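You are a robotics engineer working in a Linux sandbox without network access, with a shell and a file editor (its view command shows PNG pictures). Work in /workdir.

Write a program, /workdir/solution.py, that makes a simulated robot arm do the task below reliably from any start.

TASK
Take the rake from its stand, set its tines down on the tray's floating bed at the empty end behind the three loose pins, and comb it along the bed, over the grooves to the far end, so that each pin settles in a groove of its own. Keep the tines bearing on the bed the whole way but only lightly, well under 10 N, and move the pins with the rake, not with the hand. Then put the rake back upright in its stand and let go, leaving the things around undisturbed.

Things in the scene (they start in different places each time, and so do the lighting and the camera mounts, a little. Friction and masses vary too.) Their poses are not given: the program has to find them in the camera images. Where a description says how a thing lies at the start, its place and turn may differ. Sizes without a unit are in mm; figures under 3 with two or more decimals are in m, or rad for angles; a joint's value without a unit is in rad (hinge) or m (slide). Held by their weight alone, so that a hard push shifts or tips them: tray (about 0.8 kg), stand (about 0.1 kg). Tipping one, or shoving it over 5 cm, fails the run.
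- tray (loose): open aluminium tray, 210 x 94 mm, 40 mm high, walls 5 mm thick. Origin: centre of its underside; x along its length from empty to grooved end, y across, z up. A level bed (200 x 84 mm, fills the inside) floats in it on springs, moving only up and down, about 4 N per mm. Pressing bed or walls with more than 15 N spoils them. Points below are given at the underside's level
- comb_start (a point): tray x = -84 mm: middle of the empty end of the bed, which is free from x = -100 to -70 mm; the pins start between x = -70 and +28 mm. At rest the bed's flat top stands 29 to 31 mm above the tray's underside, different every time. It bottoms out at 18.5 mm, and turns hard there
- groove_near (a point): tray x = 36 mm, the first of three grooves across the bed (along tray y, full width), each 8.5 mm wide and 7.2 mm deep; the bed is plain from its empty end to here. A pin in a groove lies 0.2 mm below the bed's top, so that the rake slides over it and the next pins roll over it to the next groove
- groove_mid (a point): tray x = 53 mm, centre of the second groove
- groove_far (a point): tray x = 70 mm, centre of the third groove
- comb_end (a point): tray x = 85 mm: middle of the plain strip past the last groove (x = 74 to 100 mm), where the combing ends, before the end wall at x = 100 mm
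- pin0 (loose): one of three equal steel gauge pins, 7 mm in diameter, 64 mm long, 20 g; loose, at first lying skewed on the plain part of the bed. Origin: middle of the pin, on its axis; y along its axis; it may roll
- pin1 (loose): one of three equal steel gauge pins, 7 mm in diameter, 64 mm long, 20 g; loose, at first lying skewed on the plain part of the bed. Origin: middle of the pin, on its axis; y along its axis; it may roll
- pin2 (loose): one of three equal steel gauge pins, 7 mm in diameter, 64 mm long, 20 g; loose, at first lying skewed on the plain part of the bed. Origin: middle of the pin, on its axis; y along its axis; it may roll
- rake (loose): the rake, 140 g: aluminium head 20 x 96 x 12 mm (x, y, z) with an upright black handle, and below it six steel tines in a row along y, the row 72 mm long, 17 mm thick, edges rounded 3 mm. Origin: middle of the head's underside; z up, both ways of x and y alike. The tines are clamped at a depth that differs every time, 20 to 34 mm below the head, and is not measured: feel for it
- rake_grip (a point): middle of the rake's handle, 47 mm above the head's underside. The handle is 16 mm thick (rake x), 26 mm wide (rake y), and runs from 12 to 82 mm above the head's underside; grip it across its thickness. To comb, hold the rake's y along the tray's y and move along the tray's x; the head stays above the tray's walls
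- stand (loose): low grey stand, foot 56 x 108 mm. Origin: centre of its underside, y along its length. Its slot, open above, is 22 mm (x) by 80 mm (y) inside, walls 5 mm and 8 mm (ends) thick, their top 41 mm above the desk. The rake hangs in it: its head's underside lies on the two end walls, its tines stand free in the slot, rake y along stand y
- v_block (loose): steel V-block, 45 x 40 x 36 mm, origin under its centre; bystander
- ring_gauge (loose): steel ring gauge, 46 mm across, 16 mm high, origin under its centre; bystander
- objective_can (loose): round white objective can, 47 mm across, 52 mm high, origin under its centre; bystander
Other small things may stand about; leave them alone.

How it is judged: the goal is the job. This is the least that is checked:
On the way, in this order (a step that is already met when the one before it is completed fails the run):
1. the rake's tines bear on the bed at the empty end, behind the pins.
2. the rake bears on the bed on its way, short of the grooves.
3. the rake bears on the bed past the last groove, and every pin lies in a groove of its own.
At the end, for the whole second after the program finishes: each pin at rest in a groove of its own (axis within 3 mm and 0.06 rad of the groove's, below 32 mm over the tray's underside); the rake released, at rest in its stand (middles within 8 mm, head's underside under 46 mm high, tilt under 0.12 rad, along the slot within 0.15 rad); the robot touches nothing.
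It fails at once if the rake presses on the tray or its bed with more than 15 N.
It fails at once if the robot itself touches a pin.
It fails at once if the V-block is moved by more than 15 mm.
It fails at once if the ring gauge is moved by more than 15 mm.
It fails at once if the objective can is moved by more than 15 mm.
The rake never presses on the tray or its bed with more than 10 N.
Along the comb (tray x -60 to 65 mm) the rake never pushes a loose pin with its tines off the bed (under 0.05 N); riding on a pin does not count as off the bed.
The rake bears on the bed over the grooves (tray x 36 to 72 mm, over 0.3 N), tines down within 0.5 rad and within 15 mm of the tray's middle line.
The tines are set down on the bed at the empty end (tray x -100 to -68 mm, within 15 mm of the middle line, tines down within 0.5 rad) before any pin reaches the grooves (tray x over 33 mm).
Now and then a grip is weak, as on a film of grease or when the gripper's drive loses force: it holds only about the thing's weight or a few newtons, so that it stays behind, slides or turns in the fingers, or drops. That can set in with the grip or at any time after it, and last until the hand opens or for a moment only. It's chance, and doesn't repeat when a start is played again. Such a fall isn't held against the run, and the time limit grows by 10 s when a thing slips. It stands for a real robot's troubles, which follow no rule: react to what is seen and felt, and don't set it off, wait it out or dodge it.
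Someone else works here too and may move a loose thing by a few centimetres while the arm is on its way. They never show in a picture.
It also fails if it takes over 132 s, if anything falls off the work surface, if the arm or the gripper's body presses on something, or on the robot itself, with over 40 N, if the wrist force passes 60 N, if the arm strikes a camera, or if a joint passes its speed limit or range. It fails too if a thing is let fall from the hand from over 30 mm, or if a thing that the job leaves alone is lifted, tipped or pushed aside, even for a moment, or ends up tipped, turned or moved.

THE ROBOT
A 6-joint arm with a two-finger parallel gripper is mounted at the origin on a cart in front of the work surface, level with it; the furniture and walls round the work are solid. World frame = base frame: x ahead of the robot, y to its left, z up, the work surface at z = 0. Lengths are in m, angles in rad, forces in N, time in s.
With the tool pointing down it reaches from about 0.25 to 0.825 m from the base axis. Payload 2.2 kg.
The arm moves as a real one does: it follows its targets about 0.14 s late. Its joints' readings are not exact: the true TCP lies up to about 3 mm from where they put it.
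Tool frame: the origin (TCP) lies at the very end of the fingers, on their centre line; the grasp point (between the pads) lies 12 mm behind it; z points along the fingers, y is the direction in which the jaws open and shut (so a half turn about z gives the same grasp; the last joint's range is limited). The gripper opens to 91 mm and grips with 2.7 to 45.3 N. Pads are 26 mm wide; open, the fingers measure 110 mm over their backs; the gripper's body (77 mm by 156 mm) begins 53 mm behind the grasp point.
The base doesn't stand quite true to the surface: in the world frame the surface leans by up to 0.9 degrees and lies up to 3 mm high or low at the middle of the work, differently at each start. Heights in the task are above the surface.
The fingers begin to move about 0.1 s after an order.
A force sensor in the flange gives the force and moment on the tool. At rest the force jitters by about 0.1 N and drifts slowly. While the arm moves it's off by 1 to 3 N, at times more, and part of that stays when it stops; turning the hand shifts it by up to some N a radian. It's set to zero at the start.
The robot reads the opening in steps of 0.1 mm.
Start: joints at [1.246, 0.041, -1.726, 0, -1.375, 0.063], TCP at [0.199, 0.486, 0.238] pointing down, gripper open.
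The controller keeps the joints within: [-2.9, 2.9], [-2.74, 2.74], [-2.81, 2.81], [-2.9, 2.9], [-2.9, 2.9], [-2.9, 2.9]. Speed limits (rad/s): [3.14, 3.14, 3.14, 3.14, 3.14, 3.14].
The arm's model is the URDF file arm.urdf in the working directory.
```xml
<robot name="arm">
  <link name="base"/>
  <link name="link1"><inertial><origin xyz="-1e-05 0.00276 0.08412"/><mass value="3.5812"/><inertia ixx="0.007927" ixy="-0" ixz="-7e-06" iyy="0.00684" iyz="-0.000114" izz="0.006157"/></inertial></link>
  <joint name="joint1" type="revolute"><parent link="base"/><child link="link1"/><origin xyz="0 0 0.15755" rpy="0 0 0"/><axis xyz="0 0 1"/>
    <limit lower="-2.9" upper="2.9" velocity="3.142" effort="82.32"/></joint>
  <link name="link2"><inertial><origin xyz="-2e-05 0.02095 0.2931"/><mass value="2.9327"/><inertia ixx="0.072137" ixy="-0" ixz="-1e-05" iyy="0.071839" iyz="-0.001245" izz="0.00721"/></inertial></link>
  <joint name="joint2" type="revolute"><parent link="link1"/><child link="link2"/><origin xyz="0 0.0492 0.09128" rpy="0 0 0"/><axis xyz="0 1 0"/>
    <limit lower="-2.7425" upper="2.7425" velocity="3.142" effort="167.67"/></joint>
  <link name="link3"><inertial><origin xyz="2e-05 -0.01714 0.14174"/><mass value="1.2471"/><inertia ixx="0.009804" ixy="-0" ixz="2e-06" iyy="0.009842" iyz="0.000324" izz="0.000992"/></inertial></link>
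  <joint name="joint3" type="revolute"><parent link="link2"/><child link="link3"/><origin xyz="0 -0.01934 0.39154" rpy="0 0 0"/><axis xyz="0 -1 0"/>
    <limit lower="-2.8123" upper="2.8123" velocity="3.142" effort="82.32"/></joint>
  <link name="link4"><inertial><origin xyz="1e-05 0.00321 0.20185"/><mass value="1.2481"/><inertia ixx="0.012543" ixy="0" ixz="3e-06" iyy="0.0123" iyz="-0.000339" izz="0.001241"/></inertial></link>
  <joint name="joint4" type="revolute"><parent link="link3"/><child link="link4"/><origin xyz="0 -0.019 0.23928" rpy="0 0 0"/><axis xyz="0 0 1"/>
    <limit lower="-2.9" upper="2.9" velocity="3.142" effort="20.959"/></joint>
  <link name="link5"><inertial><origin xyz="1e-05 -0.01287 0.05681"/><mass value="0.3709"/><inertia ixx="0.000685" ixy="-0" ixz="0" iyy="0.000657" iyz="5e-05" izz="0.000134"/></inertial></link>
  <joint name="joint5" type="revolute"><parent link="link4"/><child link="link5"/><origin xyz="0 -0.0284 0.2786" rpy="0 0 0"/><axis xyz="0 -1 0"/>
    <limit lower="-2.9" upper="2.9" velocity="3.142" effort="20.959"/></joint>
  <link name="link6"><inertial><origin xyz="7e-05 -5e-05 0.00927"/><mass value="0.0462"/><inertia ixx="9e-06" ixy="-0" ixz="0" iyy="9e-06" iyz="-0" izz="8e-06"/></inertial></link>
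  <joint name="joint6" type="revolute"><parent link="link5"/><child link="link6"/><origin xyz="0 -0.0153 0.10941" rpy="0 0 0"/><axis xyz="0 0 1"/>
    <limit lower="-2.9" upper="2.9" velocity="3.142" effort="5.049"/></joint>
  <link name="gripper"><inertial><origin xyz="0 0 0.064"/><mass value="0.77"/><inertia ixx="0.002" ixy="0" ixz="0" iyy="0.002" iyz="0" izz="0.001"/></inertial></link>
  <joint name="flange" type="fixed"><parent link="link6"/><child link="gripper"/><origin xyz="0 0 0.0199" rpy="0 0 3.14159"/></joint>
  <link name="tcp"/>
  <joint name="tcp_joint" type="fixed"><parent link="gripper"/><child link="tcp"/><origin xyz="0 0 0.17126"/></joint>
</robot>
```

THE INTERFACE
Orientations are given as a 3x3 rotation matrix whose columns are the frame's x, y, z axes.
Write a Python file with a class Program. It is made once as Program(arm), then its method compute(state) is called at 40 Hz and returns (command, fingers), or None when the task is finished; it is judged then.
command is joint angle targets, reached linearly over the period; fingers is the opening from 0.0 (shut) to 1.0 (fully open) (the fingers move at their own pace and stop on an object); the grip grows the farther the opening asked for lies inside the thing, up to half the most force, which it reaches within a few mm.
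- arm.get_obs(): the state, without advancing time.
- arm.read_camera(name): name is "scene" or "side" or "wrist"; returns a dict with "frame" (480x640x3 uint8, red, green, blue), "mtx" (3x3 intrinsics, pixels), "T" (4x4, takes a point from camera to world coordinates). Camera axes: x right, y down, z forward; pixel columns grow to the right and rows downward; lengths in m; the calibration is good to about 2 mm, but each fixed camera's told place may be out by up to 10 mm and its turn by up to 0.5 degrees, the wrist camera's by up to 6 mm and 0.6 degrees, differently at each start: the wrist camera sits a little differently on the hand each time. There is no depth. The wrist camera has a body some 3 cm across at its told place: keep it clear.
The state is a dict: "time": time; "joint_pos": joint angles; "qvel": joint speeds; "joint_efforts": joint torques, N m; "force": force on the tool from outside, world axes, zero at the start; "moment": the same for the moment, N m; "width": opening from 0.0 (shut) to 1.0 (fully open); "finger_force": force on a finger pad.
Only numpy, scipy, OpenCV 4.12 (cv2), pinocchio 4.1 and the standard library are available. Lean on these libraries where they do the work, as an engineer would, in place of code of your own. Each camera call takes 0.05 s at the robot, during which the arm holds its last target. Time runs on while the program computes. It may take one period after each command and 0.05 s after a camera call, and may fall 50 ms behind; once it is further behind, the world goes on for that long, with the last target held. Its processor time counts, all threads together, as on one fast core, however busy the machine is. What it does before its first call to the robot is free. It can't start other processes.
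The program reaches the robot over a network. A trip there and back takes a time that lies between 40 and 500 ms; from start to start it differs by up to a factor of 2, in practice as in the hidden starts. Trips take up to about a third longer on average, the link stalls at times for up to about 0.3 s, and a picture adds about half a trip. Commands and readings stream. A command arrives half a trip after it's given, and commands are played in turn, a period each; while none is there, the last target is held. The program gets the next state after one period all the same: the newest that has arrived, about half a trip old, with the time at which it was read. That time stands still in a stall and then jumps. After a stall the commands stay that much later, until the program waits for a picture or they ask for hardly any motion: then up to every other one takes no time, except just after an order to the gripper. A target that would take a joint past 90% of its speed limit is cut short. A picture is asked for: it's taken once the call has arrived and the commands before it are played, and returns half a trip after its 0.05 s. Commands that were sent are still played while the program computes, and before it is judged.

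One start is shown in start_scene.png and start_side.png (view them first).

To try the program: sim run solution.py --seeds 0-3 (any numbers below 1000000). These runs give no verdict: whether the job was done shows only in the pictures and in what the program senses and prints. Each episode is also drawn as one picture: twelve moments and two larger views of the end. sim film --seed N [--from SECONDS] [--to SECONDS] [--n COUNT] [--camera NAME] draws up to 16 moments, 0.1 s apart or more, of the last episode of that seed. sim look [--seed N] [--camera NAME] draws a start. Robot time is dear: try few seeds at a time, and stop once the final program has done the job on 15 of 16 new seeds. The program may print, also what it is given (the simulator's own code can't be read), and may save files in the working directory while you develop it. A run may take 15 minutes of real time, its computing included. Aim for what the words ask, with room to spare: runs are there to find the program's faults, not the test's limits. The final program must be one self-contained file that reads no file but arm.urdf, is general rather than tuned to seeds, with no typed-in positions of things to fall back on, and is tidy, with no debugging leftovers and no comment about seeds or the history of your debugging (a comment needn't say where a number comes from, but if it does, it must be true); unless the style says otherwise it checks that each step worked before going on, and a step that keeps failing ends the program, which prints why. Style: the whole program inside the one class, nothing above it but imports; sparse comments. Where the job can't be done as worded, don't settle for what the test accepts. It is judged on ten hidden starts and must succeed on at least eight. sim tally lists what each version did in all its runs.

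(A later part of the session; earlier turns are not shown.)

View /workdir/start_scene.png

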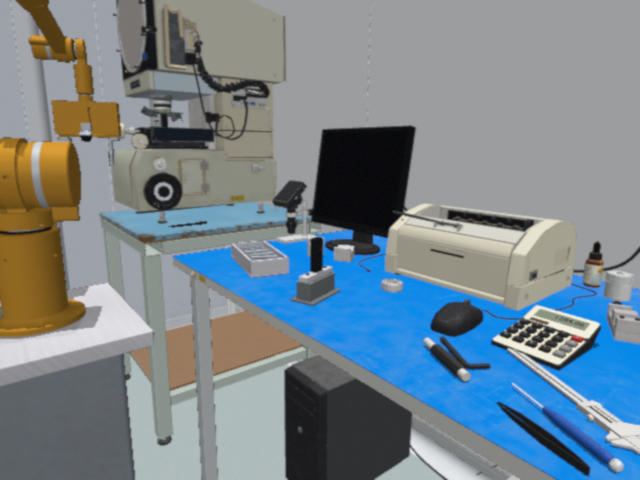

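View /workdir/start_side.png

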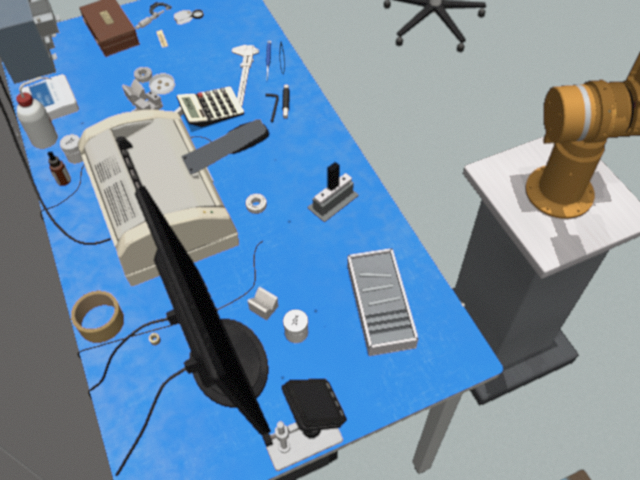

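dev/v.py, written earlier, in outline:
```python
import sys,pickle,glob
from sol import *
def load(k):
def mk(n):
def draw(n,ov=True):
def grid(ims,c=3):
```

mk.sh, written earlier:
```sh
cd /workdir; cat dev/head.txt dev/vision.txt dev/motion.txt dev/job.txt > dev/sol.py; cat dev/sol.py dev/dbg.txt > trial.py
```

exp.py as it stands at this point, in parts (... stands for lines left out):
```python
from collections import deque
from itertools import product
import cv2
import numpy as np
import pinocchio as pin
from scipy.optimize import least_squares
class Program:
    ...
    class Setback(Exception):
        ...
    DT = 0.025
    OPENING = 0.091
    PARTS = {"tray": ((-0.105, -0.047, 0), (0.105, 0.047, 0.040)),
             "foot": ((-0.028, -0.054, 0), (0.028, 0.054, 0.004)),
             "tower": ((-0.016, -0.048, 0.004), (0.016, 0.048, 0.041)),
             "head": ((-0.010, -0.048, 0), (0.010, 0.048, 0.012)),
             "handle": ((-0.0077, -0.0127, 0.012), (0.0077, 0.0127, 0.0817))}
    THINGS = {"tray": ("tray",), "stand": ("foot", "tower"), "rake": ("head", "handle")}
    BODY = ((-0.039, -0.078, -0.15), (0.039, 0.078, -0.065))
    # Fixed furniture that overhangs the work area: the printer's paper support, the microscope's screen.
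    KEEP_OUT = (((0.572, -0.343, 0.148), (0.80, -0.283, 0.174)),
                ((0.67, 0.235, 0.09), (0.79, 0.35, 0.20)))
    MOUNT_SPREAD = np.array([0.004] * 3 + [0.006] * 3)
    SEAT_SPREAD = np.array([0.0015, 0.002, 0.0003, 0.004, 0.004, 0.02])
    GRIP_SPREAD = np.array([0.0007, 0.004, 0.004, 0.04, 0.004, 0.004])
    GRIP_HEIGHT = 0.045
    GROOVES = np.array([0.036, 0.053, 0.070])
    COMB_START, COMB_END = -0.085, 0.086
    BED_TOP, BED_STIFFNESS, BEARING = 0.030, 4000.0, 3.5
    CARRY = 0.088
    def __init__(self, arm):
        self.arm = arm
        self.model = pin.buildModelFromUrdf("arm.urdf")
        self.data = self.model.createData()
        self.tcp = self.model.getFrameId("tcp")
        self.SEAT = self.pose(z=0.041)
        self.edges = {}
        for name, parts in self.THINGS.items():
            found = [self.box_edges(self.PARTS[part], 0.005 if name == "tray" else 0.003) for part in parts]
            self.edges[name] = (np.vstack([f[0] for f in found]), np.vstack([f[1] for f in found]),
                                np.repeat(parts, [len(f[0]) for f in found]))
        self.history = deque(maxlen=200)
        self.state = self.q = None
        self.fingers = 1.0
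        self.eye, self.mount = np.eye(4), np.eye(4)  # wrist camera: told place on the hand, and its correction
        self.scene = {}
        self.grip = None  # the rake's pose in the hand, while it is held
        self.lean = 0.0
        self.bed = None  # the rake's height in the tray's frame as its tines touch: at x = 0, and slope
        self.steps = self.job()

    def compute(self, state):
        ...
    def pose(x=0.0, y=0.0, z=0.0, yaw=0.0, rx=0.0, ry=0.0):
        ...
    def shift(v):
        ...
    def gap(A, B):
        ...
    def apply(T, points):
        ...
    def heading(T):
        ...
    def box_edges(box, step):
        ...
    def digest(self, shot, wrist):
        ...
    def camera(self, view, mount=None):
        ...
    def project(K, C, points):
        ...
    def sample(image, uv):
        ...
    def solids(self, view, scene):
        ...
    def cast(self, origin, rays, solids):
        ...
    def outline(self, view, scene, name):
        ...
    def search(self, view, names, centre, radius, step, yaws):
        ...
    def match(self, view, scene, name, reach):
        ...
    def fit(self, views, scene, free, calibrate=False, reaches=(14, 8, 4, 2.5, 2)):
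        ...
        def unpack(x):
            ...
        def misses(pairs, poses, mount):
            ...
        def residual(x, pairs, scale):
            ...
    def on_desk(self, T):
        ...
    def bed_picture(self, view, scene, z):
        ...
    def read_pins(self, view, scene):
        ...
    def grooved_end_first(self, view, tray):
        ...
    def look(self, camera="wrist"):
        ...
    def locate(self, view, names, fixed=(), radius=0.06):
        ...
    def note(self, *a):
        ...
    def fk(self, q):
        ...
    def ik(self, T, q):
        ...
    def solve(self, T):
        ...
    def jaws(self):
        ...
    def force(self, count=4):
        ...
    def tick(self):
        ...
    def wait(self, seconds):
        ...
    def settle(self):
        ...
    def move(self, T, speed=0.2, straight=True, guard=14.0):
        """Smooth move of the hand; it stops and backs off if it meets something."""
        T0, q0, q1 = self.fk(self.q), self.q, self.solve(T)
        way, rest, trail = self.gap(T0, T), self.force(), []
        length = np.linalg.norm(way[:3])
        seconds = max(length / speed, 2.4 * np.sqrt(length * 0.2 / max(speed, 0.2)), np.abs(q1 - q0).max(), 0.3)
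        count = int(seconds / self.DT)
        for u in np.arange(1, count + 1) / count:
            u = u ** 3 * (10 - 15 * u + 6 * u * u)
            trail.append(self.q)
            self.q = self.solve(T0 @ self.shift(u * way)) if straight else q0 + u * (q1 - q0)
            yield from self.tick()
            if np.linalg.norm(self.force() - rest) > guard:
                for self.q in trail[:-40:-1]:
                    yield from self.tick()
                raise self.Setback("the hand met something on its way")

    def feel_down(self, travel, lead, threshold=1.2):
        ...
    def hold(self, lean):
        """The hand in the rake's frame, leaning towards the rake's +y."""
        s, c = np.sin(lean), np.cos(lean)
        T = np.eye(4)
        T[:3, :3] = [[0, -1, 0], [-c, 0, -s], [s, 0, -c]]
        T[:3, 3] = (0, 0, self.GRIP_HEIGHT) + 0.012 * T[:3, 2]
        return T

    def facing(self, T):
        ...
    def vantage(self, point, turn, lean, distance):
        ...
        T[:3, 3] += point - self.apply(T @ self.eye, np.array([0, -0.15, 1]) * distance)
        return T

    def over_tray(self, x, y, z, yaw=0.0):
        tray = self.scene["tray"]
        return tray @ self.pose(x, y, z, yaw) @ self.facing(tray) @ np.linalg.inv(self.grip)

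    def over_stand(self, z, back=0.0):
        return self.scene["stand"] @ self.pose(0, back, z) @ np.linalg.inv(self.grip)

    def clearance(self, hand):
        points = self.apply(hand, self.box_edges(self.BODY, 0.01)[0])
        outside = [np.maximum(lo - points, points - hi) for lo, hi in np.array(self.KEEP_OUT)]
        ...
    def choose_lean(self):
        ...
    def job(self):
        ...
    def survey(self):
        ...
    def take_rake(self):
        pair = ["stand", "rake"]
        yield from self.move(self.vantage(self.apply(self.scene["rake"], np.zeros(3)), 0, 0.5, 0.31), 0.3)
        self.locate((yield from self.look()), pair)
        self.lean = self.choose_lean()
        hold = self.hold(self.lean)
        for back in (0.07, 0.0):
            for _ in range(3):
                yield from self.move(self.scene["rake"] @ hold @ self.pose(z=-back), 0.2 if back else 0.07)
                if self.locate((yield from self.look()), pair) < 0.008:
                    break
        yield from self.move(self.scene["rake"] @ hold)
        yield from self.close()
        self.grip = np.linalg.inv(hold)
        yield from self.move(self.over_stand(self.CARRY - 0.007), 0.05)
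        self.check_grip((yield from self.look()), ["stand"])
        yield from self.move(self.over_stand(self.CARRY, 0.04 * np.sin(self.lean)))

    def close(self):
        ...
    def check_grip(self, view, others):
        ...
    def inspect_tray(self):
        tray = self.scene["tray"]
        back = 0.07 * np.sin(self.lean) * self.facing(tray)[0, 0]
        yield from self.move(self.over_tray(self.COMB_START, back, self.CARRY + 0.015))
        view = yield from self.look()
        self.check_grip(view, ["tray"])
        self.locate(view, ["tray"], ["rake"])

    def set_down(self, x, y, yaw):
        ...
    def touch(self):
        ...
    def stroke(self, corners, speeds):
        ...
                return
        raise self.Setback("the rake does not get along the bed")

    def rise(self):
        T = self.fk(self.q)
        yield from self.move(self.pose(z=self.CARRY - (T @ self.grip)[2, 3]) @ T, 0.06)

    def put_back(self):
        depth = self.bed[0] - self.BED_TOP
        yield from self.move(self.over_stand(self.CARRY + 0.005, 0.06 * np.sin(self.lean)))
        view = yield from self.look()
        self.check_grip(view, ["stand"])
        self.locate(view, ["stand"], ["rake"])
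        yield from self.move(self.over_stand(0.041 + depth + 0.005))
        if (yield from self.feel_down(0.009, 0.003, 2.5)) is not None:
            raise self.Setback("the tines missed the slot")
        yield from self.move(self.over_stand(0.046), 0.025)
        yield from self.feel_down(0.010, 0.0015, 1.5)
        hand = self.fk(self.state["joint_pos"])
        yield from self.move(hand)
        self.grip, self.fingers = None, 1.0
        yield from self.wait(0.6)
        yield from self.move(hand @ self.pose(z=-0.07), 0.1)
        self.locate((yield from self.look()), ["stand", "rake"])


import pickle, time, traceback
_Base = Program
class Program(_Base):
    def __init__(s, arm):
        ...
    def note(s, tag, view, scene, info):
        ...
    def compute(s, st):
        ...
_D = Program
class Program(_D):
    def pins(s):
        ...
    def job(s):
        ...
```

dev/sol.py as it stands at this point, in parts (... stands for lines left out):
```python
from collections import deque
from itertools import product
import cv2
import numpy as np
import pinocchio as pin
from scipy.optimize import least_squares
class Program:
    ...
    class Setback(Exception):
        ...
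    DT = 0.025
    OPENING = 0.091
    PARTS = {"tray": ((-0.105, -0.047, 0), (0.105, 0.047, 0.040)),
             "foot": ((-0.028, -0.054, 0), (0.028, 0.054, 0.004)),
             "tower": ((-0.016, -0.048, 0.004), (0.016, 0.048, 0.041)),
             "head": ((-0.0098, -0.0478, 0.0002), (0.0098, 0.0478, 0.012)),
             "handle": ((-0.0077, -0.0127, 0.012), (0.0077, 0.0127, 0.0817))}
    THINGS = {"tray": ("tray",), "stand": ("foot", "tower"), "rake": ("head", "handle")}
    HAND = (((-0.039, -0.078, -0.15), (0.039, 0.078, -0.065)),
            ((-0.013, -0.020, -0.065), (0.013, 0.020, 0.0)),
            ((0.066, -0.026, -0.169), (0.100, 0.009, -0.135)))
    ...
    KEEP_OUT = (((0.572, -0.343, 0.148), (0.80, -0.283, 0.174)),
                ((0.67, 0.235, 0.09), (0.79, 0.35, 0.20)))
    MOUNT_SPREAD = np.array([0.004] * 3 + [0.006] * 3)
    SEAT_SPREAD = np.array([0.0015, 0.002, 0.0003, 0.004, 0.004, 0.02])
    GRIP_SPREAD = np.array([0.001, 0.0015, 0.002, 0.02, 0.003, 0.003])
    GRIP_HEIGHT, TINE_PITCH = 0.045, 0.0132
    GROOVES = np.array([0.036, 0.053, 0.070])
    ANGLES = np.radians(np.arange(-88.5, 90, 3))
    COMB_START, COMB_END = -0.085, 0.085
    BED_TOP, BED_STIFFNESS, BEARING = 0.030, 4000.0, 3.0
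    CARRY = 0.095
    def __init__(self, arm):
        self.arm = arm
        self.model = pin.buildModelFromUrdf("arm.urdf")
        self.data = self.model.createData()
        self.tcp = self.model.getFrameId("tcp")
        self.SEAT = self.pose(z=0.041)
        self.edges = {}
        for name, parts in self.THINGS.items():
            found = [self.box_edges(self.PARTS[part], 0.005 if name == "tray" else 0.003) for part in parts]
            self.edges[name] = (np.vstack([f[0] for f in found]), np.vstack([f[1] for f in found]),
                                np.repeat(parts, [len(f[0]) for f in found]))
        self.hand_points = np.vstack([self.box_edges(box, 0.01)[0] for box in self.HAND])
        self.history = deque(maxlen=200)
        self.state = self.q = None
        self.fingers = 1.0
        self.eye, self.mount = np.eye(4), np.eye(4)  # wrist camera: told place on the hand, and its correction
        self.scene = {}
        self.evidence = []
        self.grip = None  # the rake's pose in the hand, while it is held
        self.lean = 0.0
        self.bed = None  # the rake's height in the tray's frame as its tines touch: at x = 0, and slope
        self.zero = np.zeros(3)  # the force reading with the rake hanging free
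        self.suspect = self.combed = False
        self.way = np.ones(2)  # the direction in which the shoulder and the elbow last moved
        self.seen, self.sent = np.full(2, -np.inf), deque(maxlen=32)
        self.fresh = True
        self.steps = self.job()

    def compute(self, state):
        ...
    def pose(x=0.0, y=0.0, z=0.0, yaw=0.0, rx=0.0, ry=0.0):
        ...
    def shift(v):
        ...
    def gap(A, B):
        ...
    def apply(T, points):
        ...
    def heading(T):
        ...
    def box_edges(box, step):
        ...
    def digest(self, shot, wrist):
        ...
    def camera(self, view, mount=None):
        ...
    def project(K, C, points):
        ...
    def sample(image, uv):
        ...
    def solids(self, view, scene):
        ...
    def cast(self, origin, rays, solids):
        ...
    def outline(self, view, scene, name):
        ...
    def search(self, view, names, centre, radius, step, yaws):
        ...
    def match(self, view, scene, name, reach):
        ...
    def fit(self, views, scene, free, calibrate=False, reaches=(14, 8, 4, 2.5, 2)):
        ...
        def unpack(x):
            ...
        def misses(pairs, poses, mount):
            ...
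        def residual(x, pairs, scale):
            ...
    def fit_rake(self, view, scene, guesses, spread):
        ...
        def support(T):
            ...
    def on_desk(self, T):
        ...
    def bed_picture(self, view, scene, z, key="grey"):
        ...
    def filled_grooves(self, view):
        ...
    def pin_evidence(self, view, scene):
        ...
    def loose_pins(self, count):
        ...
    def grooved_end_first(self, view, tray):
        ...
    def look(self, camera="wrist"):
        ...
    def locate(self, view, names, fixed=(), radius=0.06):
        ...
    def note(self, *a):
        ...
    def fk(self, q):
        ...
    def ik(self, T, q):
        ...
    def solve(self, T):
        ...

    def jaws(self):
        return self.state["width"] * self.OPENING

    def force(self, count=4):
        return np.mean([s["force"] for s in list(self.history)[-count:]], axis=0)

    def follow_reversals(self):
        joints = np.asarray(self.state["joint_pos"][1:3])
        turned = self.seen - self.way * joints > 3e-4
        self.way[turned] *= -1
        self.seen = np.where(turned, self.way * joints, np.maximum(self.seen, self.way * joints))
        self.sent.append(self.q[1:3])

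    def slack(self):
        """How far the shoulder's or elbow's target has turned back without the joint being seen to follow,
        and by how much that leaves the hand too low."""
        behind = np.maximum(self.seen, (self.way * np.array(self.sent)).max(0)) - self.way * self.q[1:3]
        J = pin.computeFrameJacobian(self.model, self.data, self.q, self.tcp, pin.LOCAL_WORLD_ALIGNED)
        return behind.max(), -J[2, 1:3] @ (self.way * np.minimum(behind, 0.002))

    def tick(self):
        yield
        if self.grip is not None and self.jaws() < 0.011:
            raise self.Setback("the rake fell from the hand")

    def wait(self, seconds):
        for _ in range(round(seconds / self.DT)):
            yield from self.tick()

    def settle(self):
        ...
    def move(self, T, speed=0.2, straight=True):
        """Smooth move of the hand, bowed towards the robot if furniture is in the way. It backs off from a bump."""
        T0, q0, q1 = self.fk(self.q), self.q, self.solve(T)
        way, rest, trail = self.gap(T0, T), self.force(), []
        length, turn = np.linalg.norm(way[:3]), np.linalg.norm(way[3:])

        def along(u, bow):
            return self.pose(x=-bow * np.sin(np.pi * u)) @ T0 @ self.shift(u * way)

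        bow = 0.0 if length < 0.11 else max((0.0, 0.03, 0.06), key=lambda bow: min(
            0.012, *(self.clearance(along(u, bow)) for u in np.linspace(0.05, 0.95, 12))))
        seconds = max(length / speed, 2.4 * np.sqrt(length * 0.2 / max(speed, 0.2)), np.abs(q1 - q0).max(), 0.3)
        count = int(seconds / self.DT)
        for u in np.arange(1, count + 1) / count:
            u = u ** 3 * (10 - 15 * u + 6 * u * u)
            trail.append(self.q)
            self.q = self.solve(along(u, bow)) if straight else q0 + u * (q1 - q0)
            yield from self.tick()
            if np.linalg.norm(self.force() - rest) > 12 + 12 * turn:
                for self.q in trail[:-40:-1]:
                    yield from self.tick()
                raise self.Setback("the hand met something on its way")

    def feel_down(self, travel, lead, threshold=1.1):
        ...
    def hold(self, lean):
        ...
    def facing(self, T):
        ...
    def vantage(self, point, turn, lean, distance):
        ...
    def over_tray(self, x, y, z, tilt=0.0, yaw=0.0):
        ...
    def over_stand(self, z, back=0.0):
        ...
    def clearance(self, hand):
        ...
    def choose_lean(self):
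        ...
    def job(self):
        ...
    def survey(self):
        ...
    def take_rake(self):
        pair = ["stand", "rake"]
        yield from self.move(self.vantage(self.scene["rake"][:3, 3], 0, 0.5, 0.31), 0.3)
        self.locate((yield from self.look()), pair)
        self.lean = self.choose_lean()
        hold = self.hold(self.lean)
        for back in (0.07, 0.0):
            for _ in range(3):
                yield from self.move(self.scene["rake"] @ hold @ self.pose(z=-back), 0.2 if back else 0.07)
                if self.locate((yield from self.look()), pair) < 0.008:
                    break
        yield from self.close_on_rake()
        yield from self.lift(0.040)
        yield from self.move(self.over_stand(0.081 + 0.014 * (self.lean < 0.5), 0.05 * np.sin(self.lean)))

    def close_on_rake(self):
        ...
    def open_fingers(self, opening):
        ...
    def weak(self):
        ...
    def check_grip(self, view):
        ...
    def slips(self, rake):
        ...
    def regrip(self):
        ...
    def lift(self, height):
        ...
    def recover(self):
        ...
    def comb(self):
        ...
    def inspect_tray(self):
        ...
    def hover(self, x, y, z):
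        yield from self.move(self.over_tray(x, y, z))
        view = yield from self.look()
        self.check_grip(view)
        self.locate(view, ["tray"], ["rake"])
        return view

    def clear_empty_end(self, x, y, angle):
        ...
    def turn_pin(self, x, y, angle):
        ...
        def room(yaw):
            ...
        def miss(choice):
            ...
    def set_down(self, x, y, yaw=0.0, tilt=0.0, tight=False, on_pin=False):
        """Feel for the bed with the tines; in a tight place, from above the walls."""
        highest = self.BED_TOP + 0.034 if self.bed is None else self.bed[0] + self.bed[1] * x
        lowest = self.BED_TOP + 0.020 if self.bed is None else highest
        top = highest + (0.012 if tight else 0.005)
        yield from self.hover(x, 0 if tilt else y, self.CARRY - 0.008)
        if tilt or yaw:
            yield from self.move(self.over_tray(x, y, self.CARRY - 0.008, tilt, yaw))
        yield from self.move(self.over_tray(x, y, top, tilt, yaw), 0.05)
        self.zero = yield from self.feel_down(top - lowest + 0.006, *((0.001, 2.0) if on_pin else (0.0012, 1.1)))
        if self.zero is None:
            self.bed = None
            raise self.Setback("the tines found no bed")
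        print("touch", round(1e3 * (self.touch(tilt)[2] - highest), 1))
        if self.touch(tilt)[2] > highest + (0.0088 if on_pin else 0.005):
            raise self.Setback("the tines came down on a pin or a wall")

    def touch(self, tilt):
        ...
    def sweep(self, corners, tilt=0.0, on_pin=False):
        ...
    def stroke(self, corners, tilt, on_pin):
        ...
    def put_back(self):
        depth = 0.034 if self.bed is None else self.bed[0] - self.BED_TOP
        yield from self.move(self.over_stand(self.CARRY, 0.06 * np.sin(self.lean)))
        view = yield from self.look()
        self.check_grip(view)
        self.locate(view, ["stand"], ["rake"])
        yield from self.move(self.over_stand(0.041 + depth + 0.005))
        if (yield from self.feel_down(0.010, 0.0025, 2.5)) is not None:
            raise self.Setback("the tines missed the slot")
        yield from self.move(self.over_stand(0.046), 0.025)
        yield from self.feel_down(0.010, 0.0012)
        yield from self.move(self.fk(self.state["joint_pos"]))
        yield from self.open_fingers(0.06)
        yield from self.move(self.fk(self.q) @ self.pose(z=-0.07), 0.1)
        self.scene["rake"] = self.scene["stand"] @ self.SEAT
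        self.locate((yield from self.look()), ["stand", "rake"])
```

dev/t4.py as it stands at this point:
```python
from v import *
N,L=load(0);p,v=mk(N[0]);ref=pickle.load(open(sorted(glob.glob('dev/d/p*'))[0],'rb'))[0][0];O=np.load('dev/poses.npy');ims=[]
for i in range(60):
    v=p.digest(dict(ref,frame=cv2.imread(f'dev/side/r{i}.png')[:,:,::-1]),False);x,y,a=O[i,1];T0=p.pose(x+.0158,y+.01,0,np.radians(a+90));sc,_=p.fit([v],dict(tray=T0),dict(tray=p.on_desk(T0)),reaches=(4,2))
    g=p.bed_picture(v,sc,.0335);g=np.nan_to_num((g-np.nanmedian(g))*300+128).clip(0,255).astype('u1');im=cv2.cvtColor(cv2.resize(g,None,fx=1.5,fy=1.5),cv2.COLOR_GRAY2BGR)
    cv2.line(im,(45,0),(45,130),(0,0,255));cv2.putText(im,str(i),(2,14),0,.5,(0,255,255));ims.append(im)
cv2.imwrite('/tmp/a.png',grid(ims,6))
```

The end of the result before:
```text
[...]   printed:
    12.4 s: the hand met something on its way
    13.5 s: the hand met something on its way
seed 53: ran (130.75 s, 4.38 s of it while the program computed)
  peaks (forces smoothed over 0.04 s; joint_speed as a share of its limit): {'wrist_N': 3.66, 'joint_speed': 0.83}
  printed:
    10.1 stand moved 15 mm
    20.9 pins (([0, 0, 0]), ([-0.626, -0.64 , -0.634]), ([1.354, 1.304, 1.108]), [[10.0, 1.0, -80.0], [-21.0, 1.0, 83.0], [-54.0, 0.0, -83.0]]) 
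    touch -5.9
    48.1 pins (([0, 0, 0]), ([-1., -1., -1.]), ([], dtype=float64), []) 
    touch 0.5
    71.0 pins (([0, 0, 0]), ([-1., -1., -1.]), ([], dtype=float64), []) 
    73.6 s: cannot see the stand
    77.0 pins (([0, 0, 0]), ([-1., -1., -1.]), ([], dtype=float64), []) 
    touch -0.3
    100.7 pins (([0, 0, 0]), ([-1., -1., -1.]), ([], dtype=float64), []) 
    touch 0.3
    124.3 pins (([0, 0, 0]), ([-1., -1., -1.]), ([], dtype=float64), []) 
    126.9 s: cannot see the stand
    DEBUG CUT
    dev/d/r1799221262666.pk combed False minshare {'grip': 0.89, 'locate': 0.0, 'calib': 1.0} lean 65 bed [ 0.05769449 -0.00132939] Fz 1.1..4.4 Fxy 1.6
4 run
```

```bash
cd /workdir; sim film --seed 55 --from 10 --to 14.1 --n 12 --camera side; python - <<'E'
import sys;sys.path.insert(0,'dev')
from v import *
N,L=load('262666');ims=[draw(n) for n in N if n['tag']=='pins'][:2]+[draw(n) for n in N if 73<n['t']<74][:1]
print([(n['tag'],round(n['t'],1),n['scene']['stand'][:3,3],n['info']) for n in N if n['tag']=='locate' and 'stand' in n['scene']])
N,L=load('206602');ims+=[draw(n) for n in N if n['tag']=='pins'][:2]+[draw(n) for n in N if n['tag']=='locate'][-2:-1]
print([(round(n['t'],1),n['scene']['stand'][:3,3],n['info']) for n in N if n['tag']=='locate' and 'stand' in n['scene']])
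print([(round(n['t'],1),n['info']) for n in N if n['tag']=='grip'])
cv2.imwrite('/tmp/a.png',grid(ims));curves(L,'/tmp/b.png')
E
```

View /tmp/a.png

View /tmp/b.png

View /workdir/pics/part_4_55.png

```text
picture: /workdir/pics/part_4_55.png
[('locate', 10.1, array([ 0.5872, -0.2595, -0.0019]), {'stand': 0.9932432432432432, 'rake': 0.821917808219178}), ('locate', 13.2, array([ 0.5908, -0.2593, -0.001 ]), {'stand': 0.8360655737704918, 'rake': 0.9875}), ('locate', 14.9, array([ 0.5896, -0.2596, -0.0008]), {'stand': 0.8867924528301887, 'rake': 0.8932038834951457}), ('locate', 73.6, array([ 0.5896, -0.2596,  0.    ]), {'stand': 0.0}), ('locate', 73.6, array([ 0.5896, -0.2916,  0.    ]), {'stand': 0.0}), ('locate', 126.9, array([ 0.5896, -0.2596,  0.    ]), {'stand': 0.0}), ('locate', 126.9, array([ 0.5896, -0.2916,  0.    ]), {'stand': 0.0})]
[(10.1, array([ 0.5827, -0.3419, -0.0086]), {'stand': 1.0, 'rake': 0.9605263157894737}), (11.5, array([ 0.5826, -0.3412, -0.0077]), {'stand': 1.0, 'rake': 0.9310344827586207}), (13.2, array([ 0.5828, -0.3411, -0.008 ]), {'stand': 0.7285714285714285, 'rake': 0.8536585365853658}), (13.2, array([ 0.5828, -0.3411, -0.008 ]), {'stand': 0.7428571428571429, 'rake': 0.8780487804878049}), (55.8, array([ 0.5822, -0.3411, -0.0066]), {'stand': 0.9814814814814815}), (68.2, array([ 0.5827, -0.3412, -0.0081]), {'stand': 1.0, 'rake': 0.970873786407767})]
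[(16.6, (1.0, array([ 0.0007, -0.0003, -0.0031, -0.0145,  0.0012, -0.0004]))), (19.6, (0.8636363636363636, array([-0.0005, -0.0004, -0.0016,  0.0016,  0.0024, -0.0006]))), (21.5, (0.8695652173913043, array([ 0.0004,  0.0002,  0.0013, -0.0032, -0.0003,  0.0009]))), (51.3, (0.8260869565217391, array([ 0.    , -0.0001,  0.0001, -0.002 , -0.0001,  0.0003]))), (52.9, (0.8636363636363636, array([-0.0004, -0.0007,  0.0003, -0.0099,  0.0016, -0.0014]))), (55.8, (0.8181818181818182, array([ 0.0001,  0.0005, -0.0009,  0.0098,  0.0005,  0.0003])))]
```

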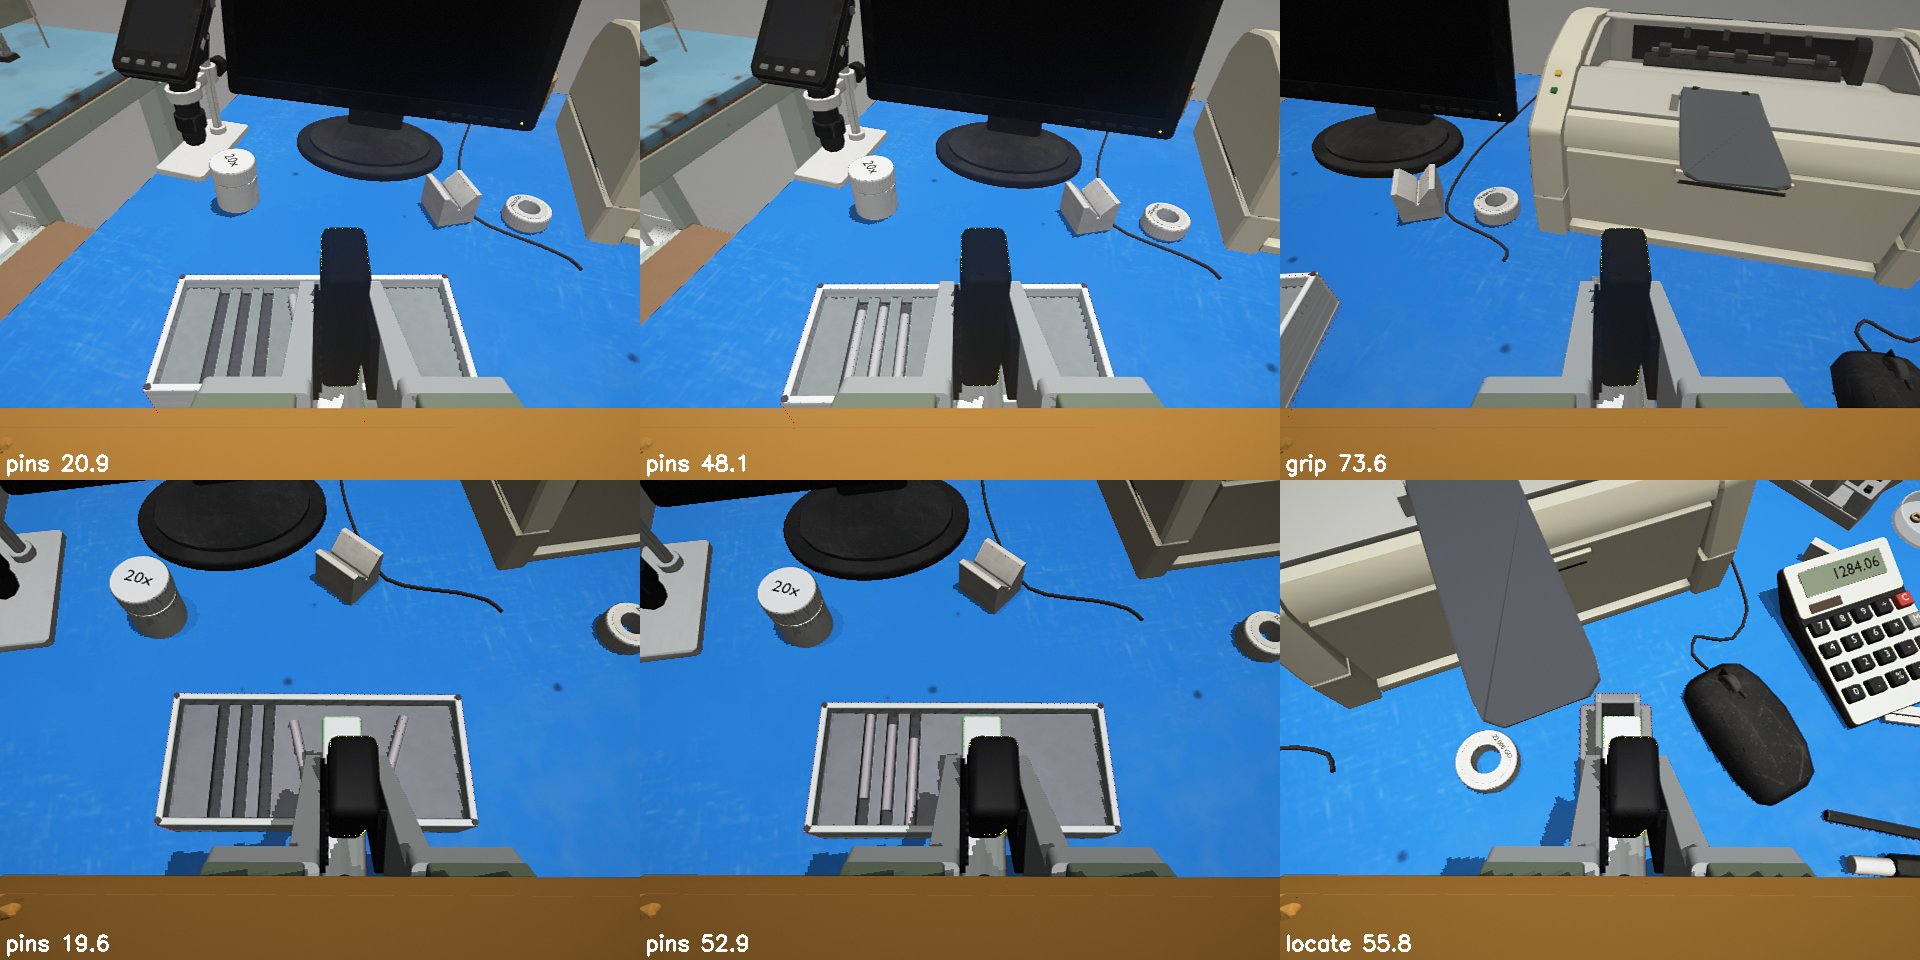

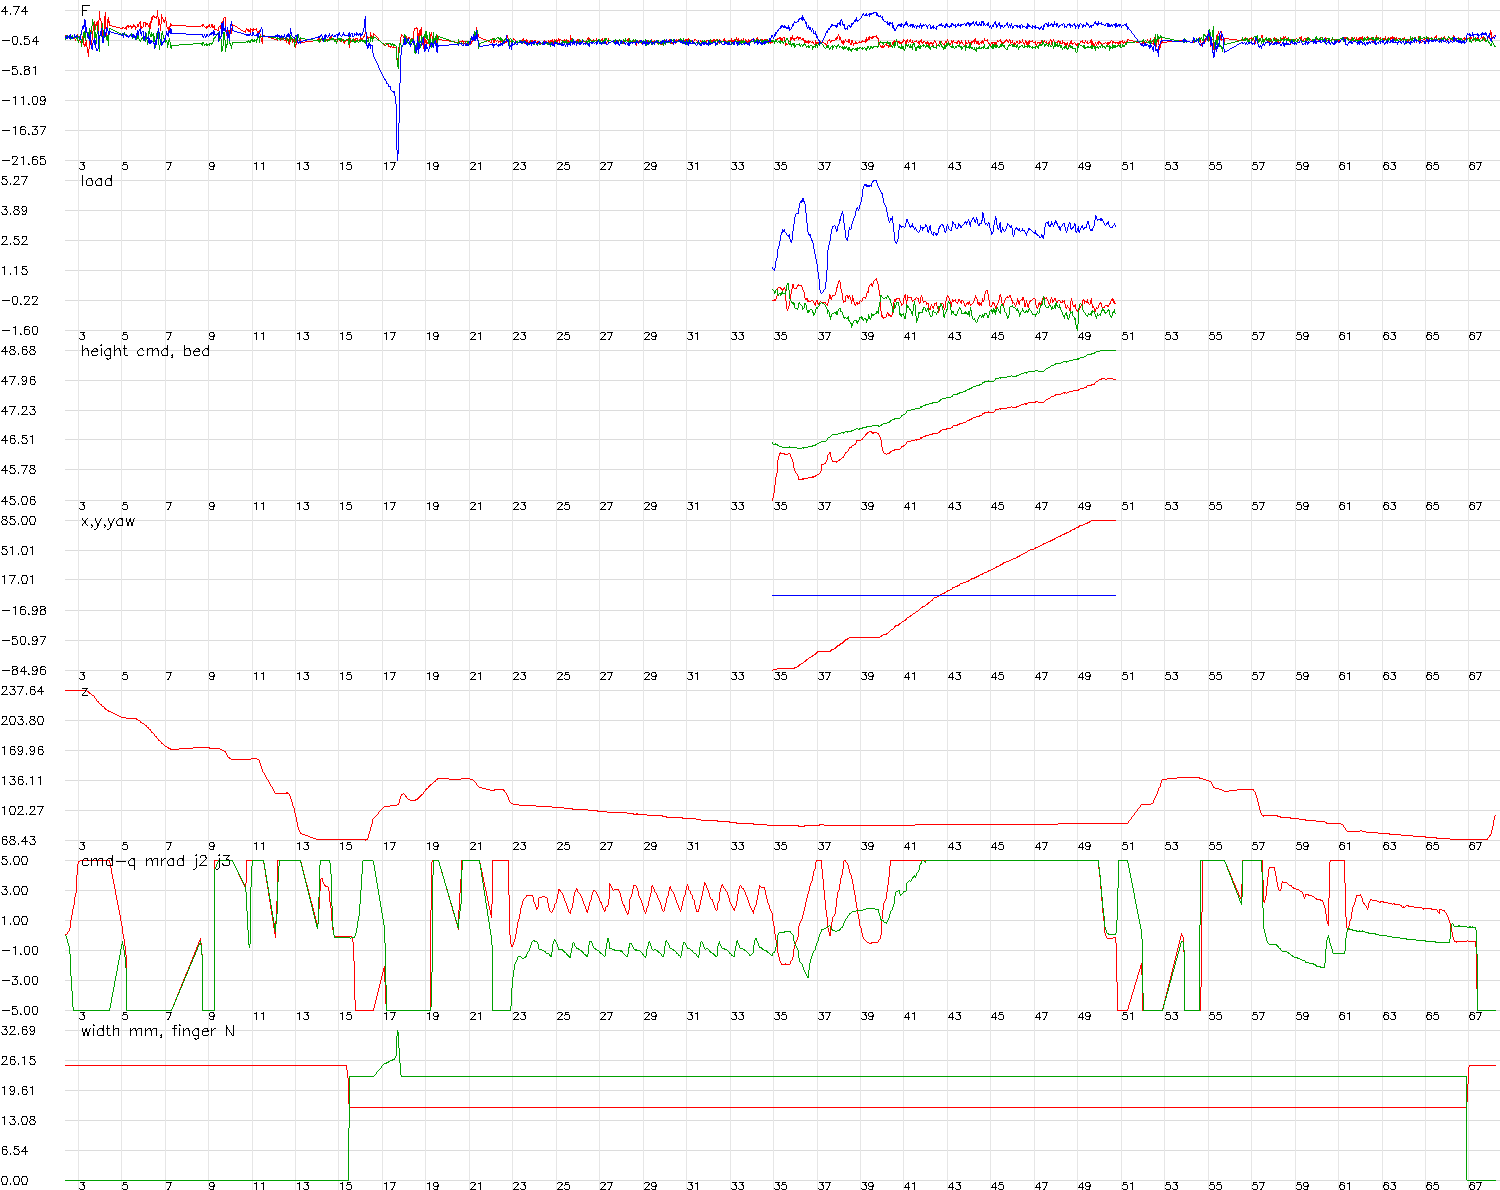

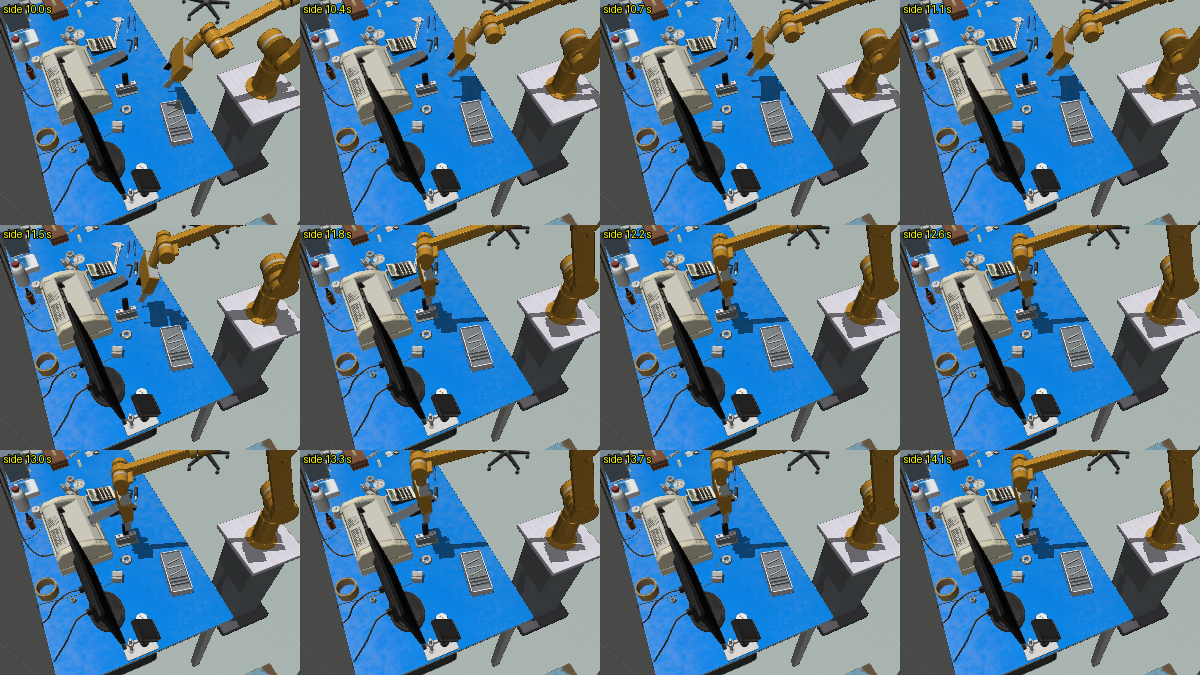

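```bash
cd /workdir; python - <<'E'
s=open('dev/head.txt').read()
s=s.replace('''(((0.572, -0.343, 0.148), (0.80, -0.283, 0.174)),
''','''(((0.572, -0.343, 0.158), (0.60, -0.283, 0.176)),
                ((0.60, -0.343, 0.146), (0.66, -0.283, 0.168)),
                ((0.66, -0.343, 0.120), (0.80, -0.283, 0.156)),
''')
s=s.replace("self.hand_points = np.vstack([self.box_edges(box, 0.01)[0] for box in self.HAND])","self.hand_points = np.vstack([self.box_edges(box, 0.006)[0] for box in self.HAND])")
s=s.replace("        self.lean = 0.0\n","        self.lean = 0.0\n        self.way_out = []  # poses of the rake in the stand's frame, from its seat to the open\n")
s=s.replace("        self.fresh = True\n","        self.moved = np.zeros(2)\n        self.fresh = True\n")
open('dev/head.txt','w').write(s)

s=open('dev/motion.txt').read()
a=s.index("    def follow_reversals");b=s.index("    def tick")
s=s[:a]+'''    def follow_reversals(self):
        joints = np.asarray(self.state["joint_pos"][1:3])
        turned = self.seen - self.way * joints > 3e-4
        self.way[turned] *= -1
        self.moved[self.way * self.state["qvel"][1:3] > 0.0012] = self.state["time"]
        self.seen = np.where(turned, self.way * joints, np.maximum(self.seen, self.way * joints))
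        self.sent.append(self.q[1:3])

    def slack(self):
        """How far the target has run from a shoulder or elbow that may be stuck, and how much too low that leaves the hand."""
        target = self.way * self.q[1:3]
        lag = self.seen - target
        lag = np.where((lag > 0) | (self.state["time"] - self.moved > 0.9), lag, 0)
        turned_back = (self.way * np.array(self.sent)).max(0) - target
        J = pin.computeFrameJacobian(self.model, self.data, self.q, self.tcp, pin.LOCAL_WORLD_ALIGNED)
        return max(*np.abs(lag), *turned_back), -J[2, 1:3] @ (self.way * np.clip(lag, -0.002, 0.002))

'''+s[b:]
s=s.replace("way, rest, trail = self.gap(T0, T), self.force(), []","way, rest, trail = pin.log6(np.linalg.inv(T0) @ T).vector, self.force(), []")
s=s.replace("@ T0 @ self.shift(u * way)","@ T0 @ pin.exp6(u * way).homogeneous")
s=s.replace("T[:3, 3] = (0, 0, self.GRIP_HEIGHT) + 0.012","T[:3, 3] = (0, 0, self.GRIP_HEIGHT - 0.009 * (lean > 0.4)) + 0.012")
a=s.index("    def over_stand")
s=s[:a]+'''    def in_stand(self, rake):
        return self.scene["stand"] @ rake @ np.linalg.inv(self.grip)

    def peering(self, hand):
        """A steeply leaning hand hides what is below it: turn it more upright to look."""
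        excess = max(self.lean - 0.6, 0)
        return self.pose(z=0.02 * excess) @ hand @ self.pose(ry=-excess)

    def clearance(self, hand, grip=None):
        """Distance from the overhanging furniture; if negative, how far the hand would have to draw back."""
        points = self.hand_points
        if grip is not None:
            points = np.vstack([points, self.apply(grip, self.edges["rake"][0])])
        points = self.apply(hand, points) - (0, 0, self.scene["stand"][2, 3])
        room = np.inf
        for lo, hi in np.array(self.KEEP_OUT):
            aside = np.maximum(lo - points, points - hi)[:, 1:].max(1)
            room = min(room, np.maximum(lo[0] - points[:, 0], np.where(aside > 0, aside, -1)).min())
        return room

    def plan_grasp(self):
        """The least lean of the hand, and the plainest way out of the stand, that clear the furniture."""
        stand, tray, tip = self.scene["stand"], self.scene["tray"], self.pose(0, 0.036, -0.022)
        raised = self.pose(z=0.022) @ self.SEAT
        tipped = [raised @ tip @ self.pose(rx=-a) @ np.linalg.inv(tip) for a in (0.1, 0.2, 0.35, 0.5)]
        straight = [self.pose(z=z) @ self.SEAT for z in (0, 0.01, 0.02, 0.03, 0.04)]
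        combing = [tray @ self.pose(x, 0, 0.057) @ self.facing(tray) for x in (self.COMB_START, 0, self.COMB_END)]
        plans = []
        for tipping, lean in product((False, True), np.radians([0, 20, 30, 40, 50, 60])):
            way_out = [raised, tipped[-1], self.pose(z=0.018) @ tipped[-1]] if tipping else [straight[-1]]
            stops = [stand @ T for T in (straight[:3] + tipped + way_out if tipping else straight)] + combing
            hold = self.hold(lean)
            room = min(0.01, *(self.clearance(T @ hold, np.linalg.inv(hold)) for T in stops))
            if all(self.ik(T @ hold, self.q) is not None for T in stops[-4:]):
                plans.append((room, lean, way_out))
                if room == 0.01:
                    break
        room, self.lean, self.way_out = max(plans, key=lambda plan: plan[0], default=(-1, 0, []))
        self.room = room
        if room < -0.008:
            raise self.Setback("the hand cannot get at the rake without striking the furniture")
'''
s=s.replace("self.clearance(along(u, bow))","self.clearance(along(u, bow), self.grip)")
open('dev/motion.txt','w').write(s)

s=open('dev/job.txt').read()
s=s.replace("self.lean = self.choose_lean()","self.plan_grasp()")
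s=s.replace('''        yield from self.lift(0.040)
        yield from self.move(self.over_stand(0.081 + 0.014 * (self.lean < 0.5), 0.05 * np.sin(self.lean)))
''','''        yield from self.lift(self.way_out[0][2, 3] - self.SEAT[2, 3])
        for rake in self.way_out[1:]:
            yield from self.move(self.in_stand(rake), 0.05)
        yield from self.move(self.before_stand(0.084 if self.lean else self.CARRY))

    def before_stand(self, height):
        back = 0.08 if len(self.way_out) > 1 else 0.07 * np.sin(self.lean)
        return self.in_stand(self.pose(0, back, height))
''')
s=s.replace('''        yield from self.move(self.over_tray(x, y, z))
''','''        yield from self.move(self.peering(self.over_tray(x, y, z)))
''').replace("back = 0.07 * np.sin(self.lean) * self.facing","back = 0.07 * np.sin(min(self.lean, 0.6)) * self.facing").replace("if tilt or yaw:","if tilt or yaw or self.lean > 0.6:")
a=s.index("    def put_back");b=s.index("        yield from self.move(self.fk(self.state[\"joint_pos\"]))")
s=s[:a]+'''    def put_back(self):
        depth = 0.034 if self.bed is None else self.bed[0] - self.BED_TOP
        yield from self.move(self.peering(self.before_stand(self.CARRY)))
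        view = yield from self.look()
        self.check_grip(view)
        if self.locate(view, ["stand"], ["rake"]) > 0.008:
            self.plan_grasp([self.lean])
        if self.lean > 0.6:
            yield from self.move(self.before_stand(0.084))
        yield from self.move(self.in_stand(self.pose(z=depth - 0.034) @ self.way_out[-1]))
        if (yield from self.feel_down(0.011, 0.003, 2.5)) is not None:
            raise self.Setback("the tines missed the slot")
        for rake in self.way_out[-2::-1]:
            yield from self.move(self.in_stand(self.pose(z=depth - 0.034) @ rake), 0.04)
        yield from self.move(self.in_stand(self.pose(z=0.004) @ self.SEAT), 0.025)
        yield from self.feel_down(0.010, 0.0018, 1.5)
'''+s[b:]
s=s.replace("self.plan_grasp()","self.plan_grasp(np.radians([0, 20, 30, 40, 50, 60]))")
open('dev/job.txt','w').write(s)
s=open('dev/motion.txt').read()
s=s.replace("def plan_grasp(self):","def plan_grasp(self, leans):").replace("np.radians([0, 20, 30, 40, 50, 60])):","leans):")
open('dev/motion.txt','w').write(s)
E
sh dev/mk.sh; cat > dev/t9.py <<'E'
from v import *
import time
O=np.load('dev/poses.npy');p=Program(None);p.q=np.array([-.5,.2,-1.7,0,-1.2,0])
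for i,(s,t) in enumerate(O):
    p.scene=dict(stand=p.pose(s[0],s[1],0,np.radians(s[2]+90)),tray=p.pose(t[0],t[1],0,np.radians(t[2]+90)));t0=time.time()
    try: p.plan_grasp(np.radians([0,20,30,40,50,60]))
    except Exception as e: print(e)
    if p.lean or p.room<.01: print(i,s,t[0].round(2),round(np.degrees(p.lean)),len(p.way_out),round(p.room*1e3,1),round(time.time()-t0,2))
p.lean=1.05;H=p.pose(yaw=np.pi/2)@p.hold(1.05);print(H[:3,2],p.peering(H)[:3,2])
print(np.abs([l['qvel'][1:3] for l in load(0)[1] if 23.5<l['time']<25]).max(0),np.std([l['qvel'][1:3] for l in load(0)[1] if 24<l['time']<25],axis=0))
E
python dev/t9.py
```

```text
2 [  0.5533  -0.221  -14.325 ] 0.53 20 1 10.0 0.0
the hand cannot get at the rake without striking the furniture
5 [  0.5843  -0.3394 -19.9504] 0.54 60 1 -26.9 0.04
7 [ 0.5308 -0.2051 23.1164] 0.56 40 1 10.0 0.01
9 [ 0.5314 -0.3375 11.2894] 0.6 20 1 10.0 0.0
16 [  0.557   -0.3436 -10.599 ] 0.58 60 3 10.0 0.04
18 [ 0.5534 -0.2514  6.6347] 0.45 40 1 10.0 0.01
19 [ 0.4159 -0.2045 20.8239] 0.6 30 1 10.0 0.01
23 [ 0.5667 -0.241  11.4892] 0.49 40 1 -5.6 0.04
28 [  0.5379  -0.2353 -21.6688] 0.6 20 1 10.0 0.0
the hand cannot get at the rake without striking the furniture
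44 [  0.6077  -0.3482 -13.7226] 0.56 60 3 -23.8 0.04
47 [  0.4836  -0.2816 -14.5476] 0.58 20 1 10.0 0.0
the hand cannot get at the rake without striking the furniture
53 [ 0.5877 -0.2582 14.1512] 0.51 60 1 -8.6 0.04
the hand cannot get at the rake without striking the furniture
55 [ 0.6076 -0.2344 -5.971 ] 0.47 40 1 -26.0 0.04
[ 0.8674 -0.     -0.4976] [ 0.5646 -0.     -0.8253]
[0.0009 0.0022] [0.0004 0.0005]
```

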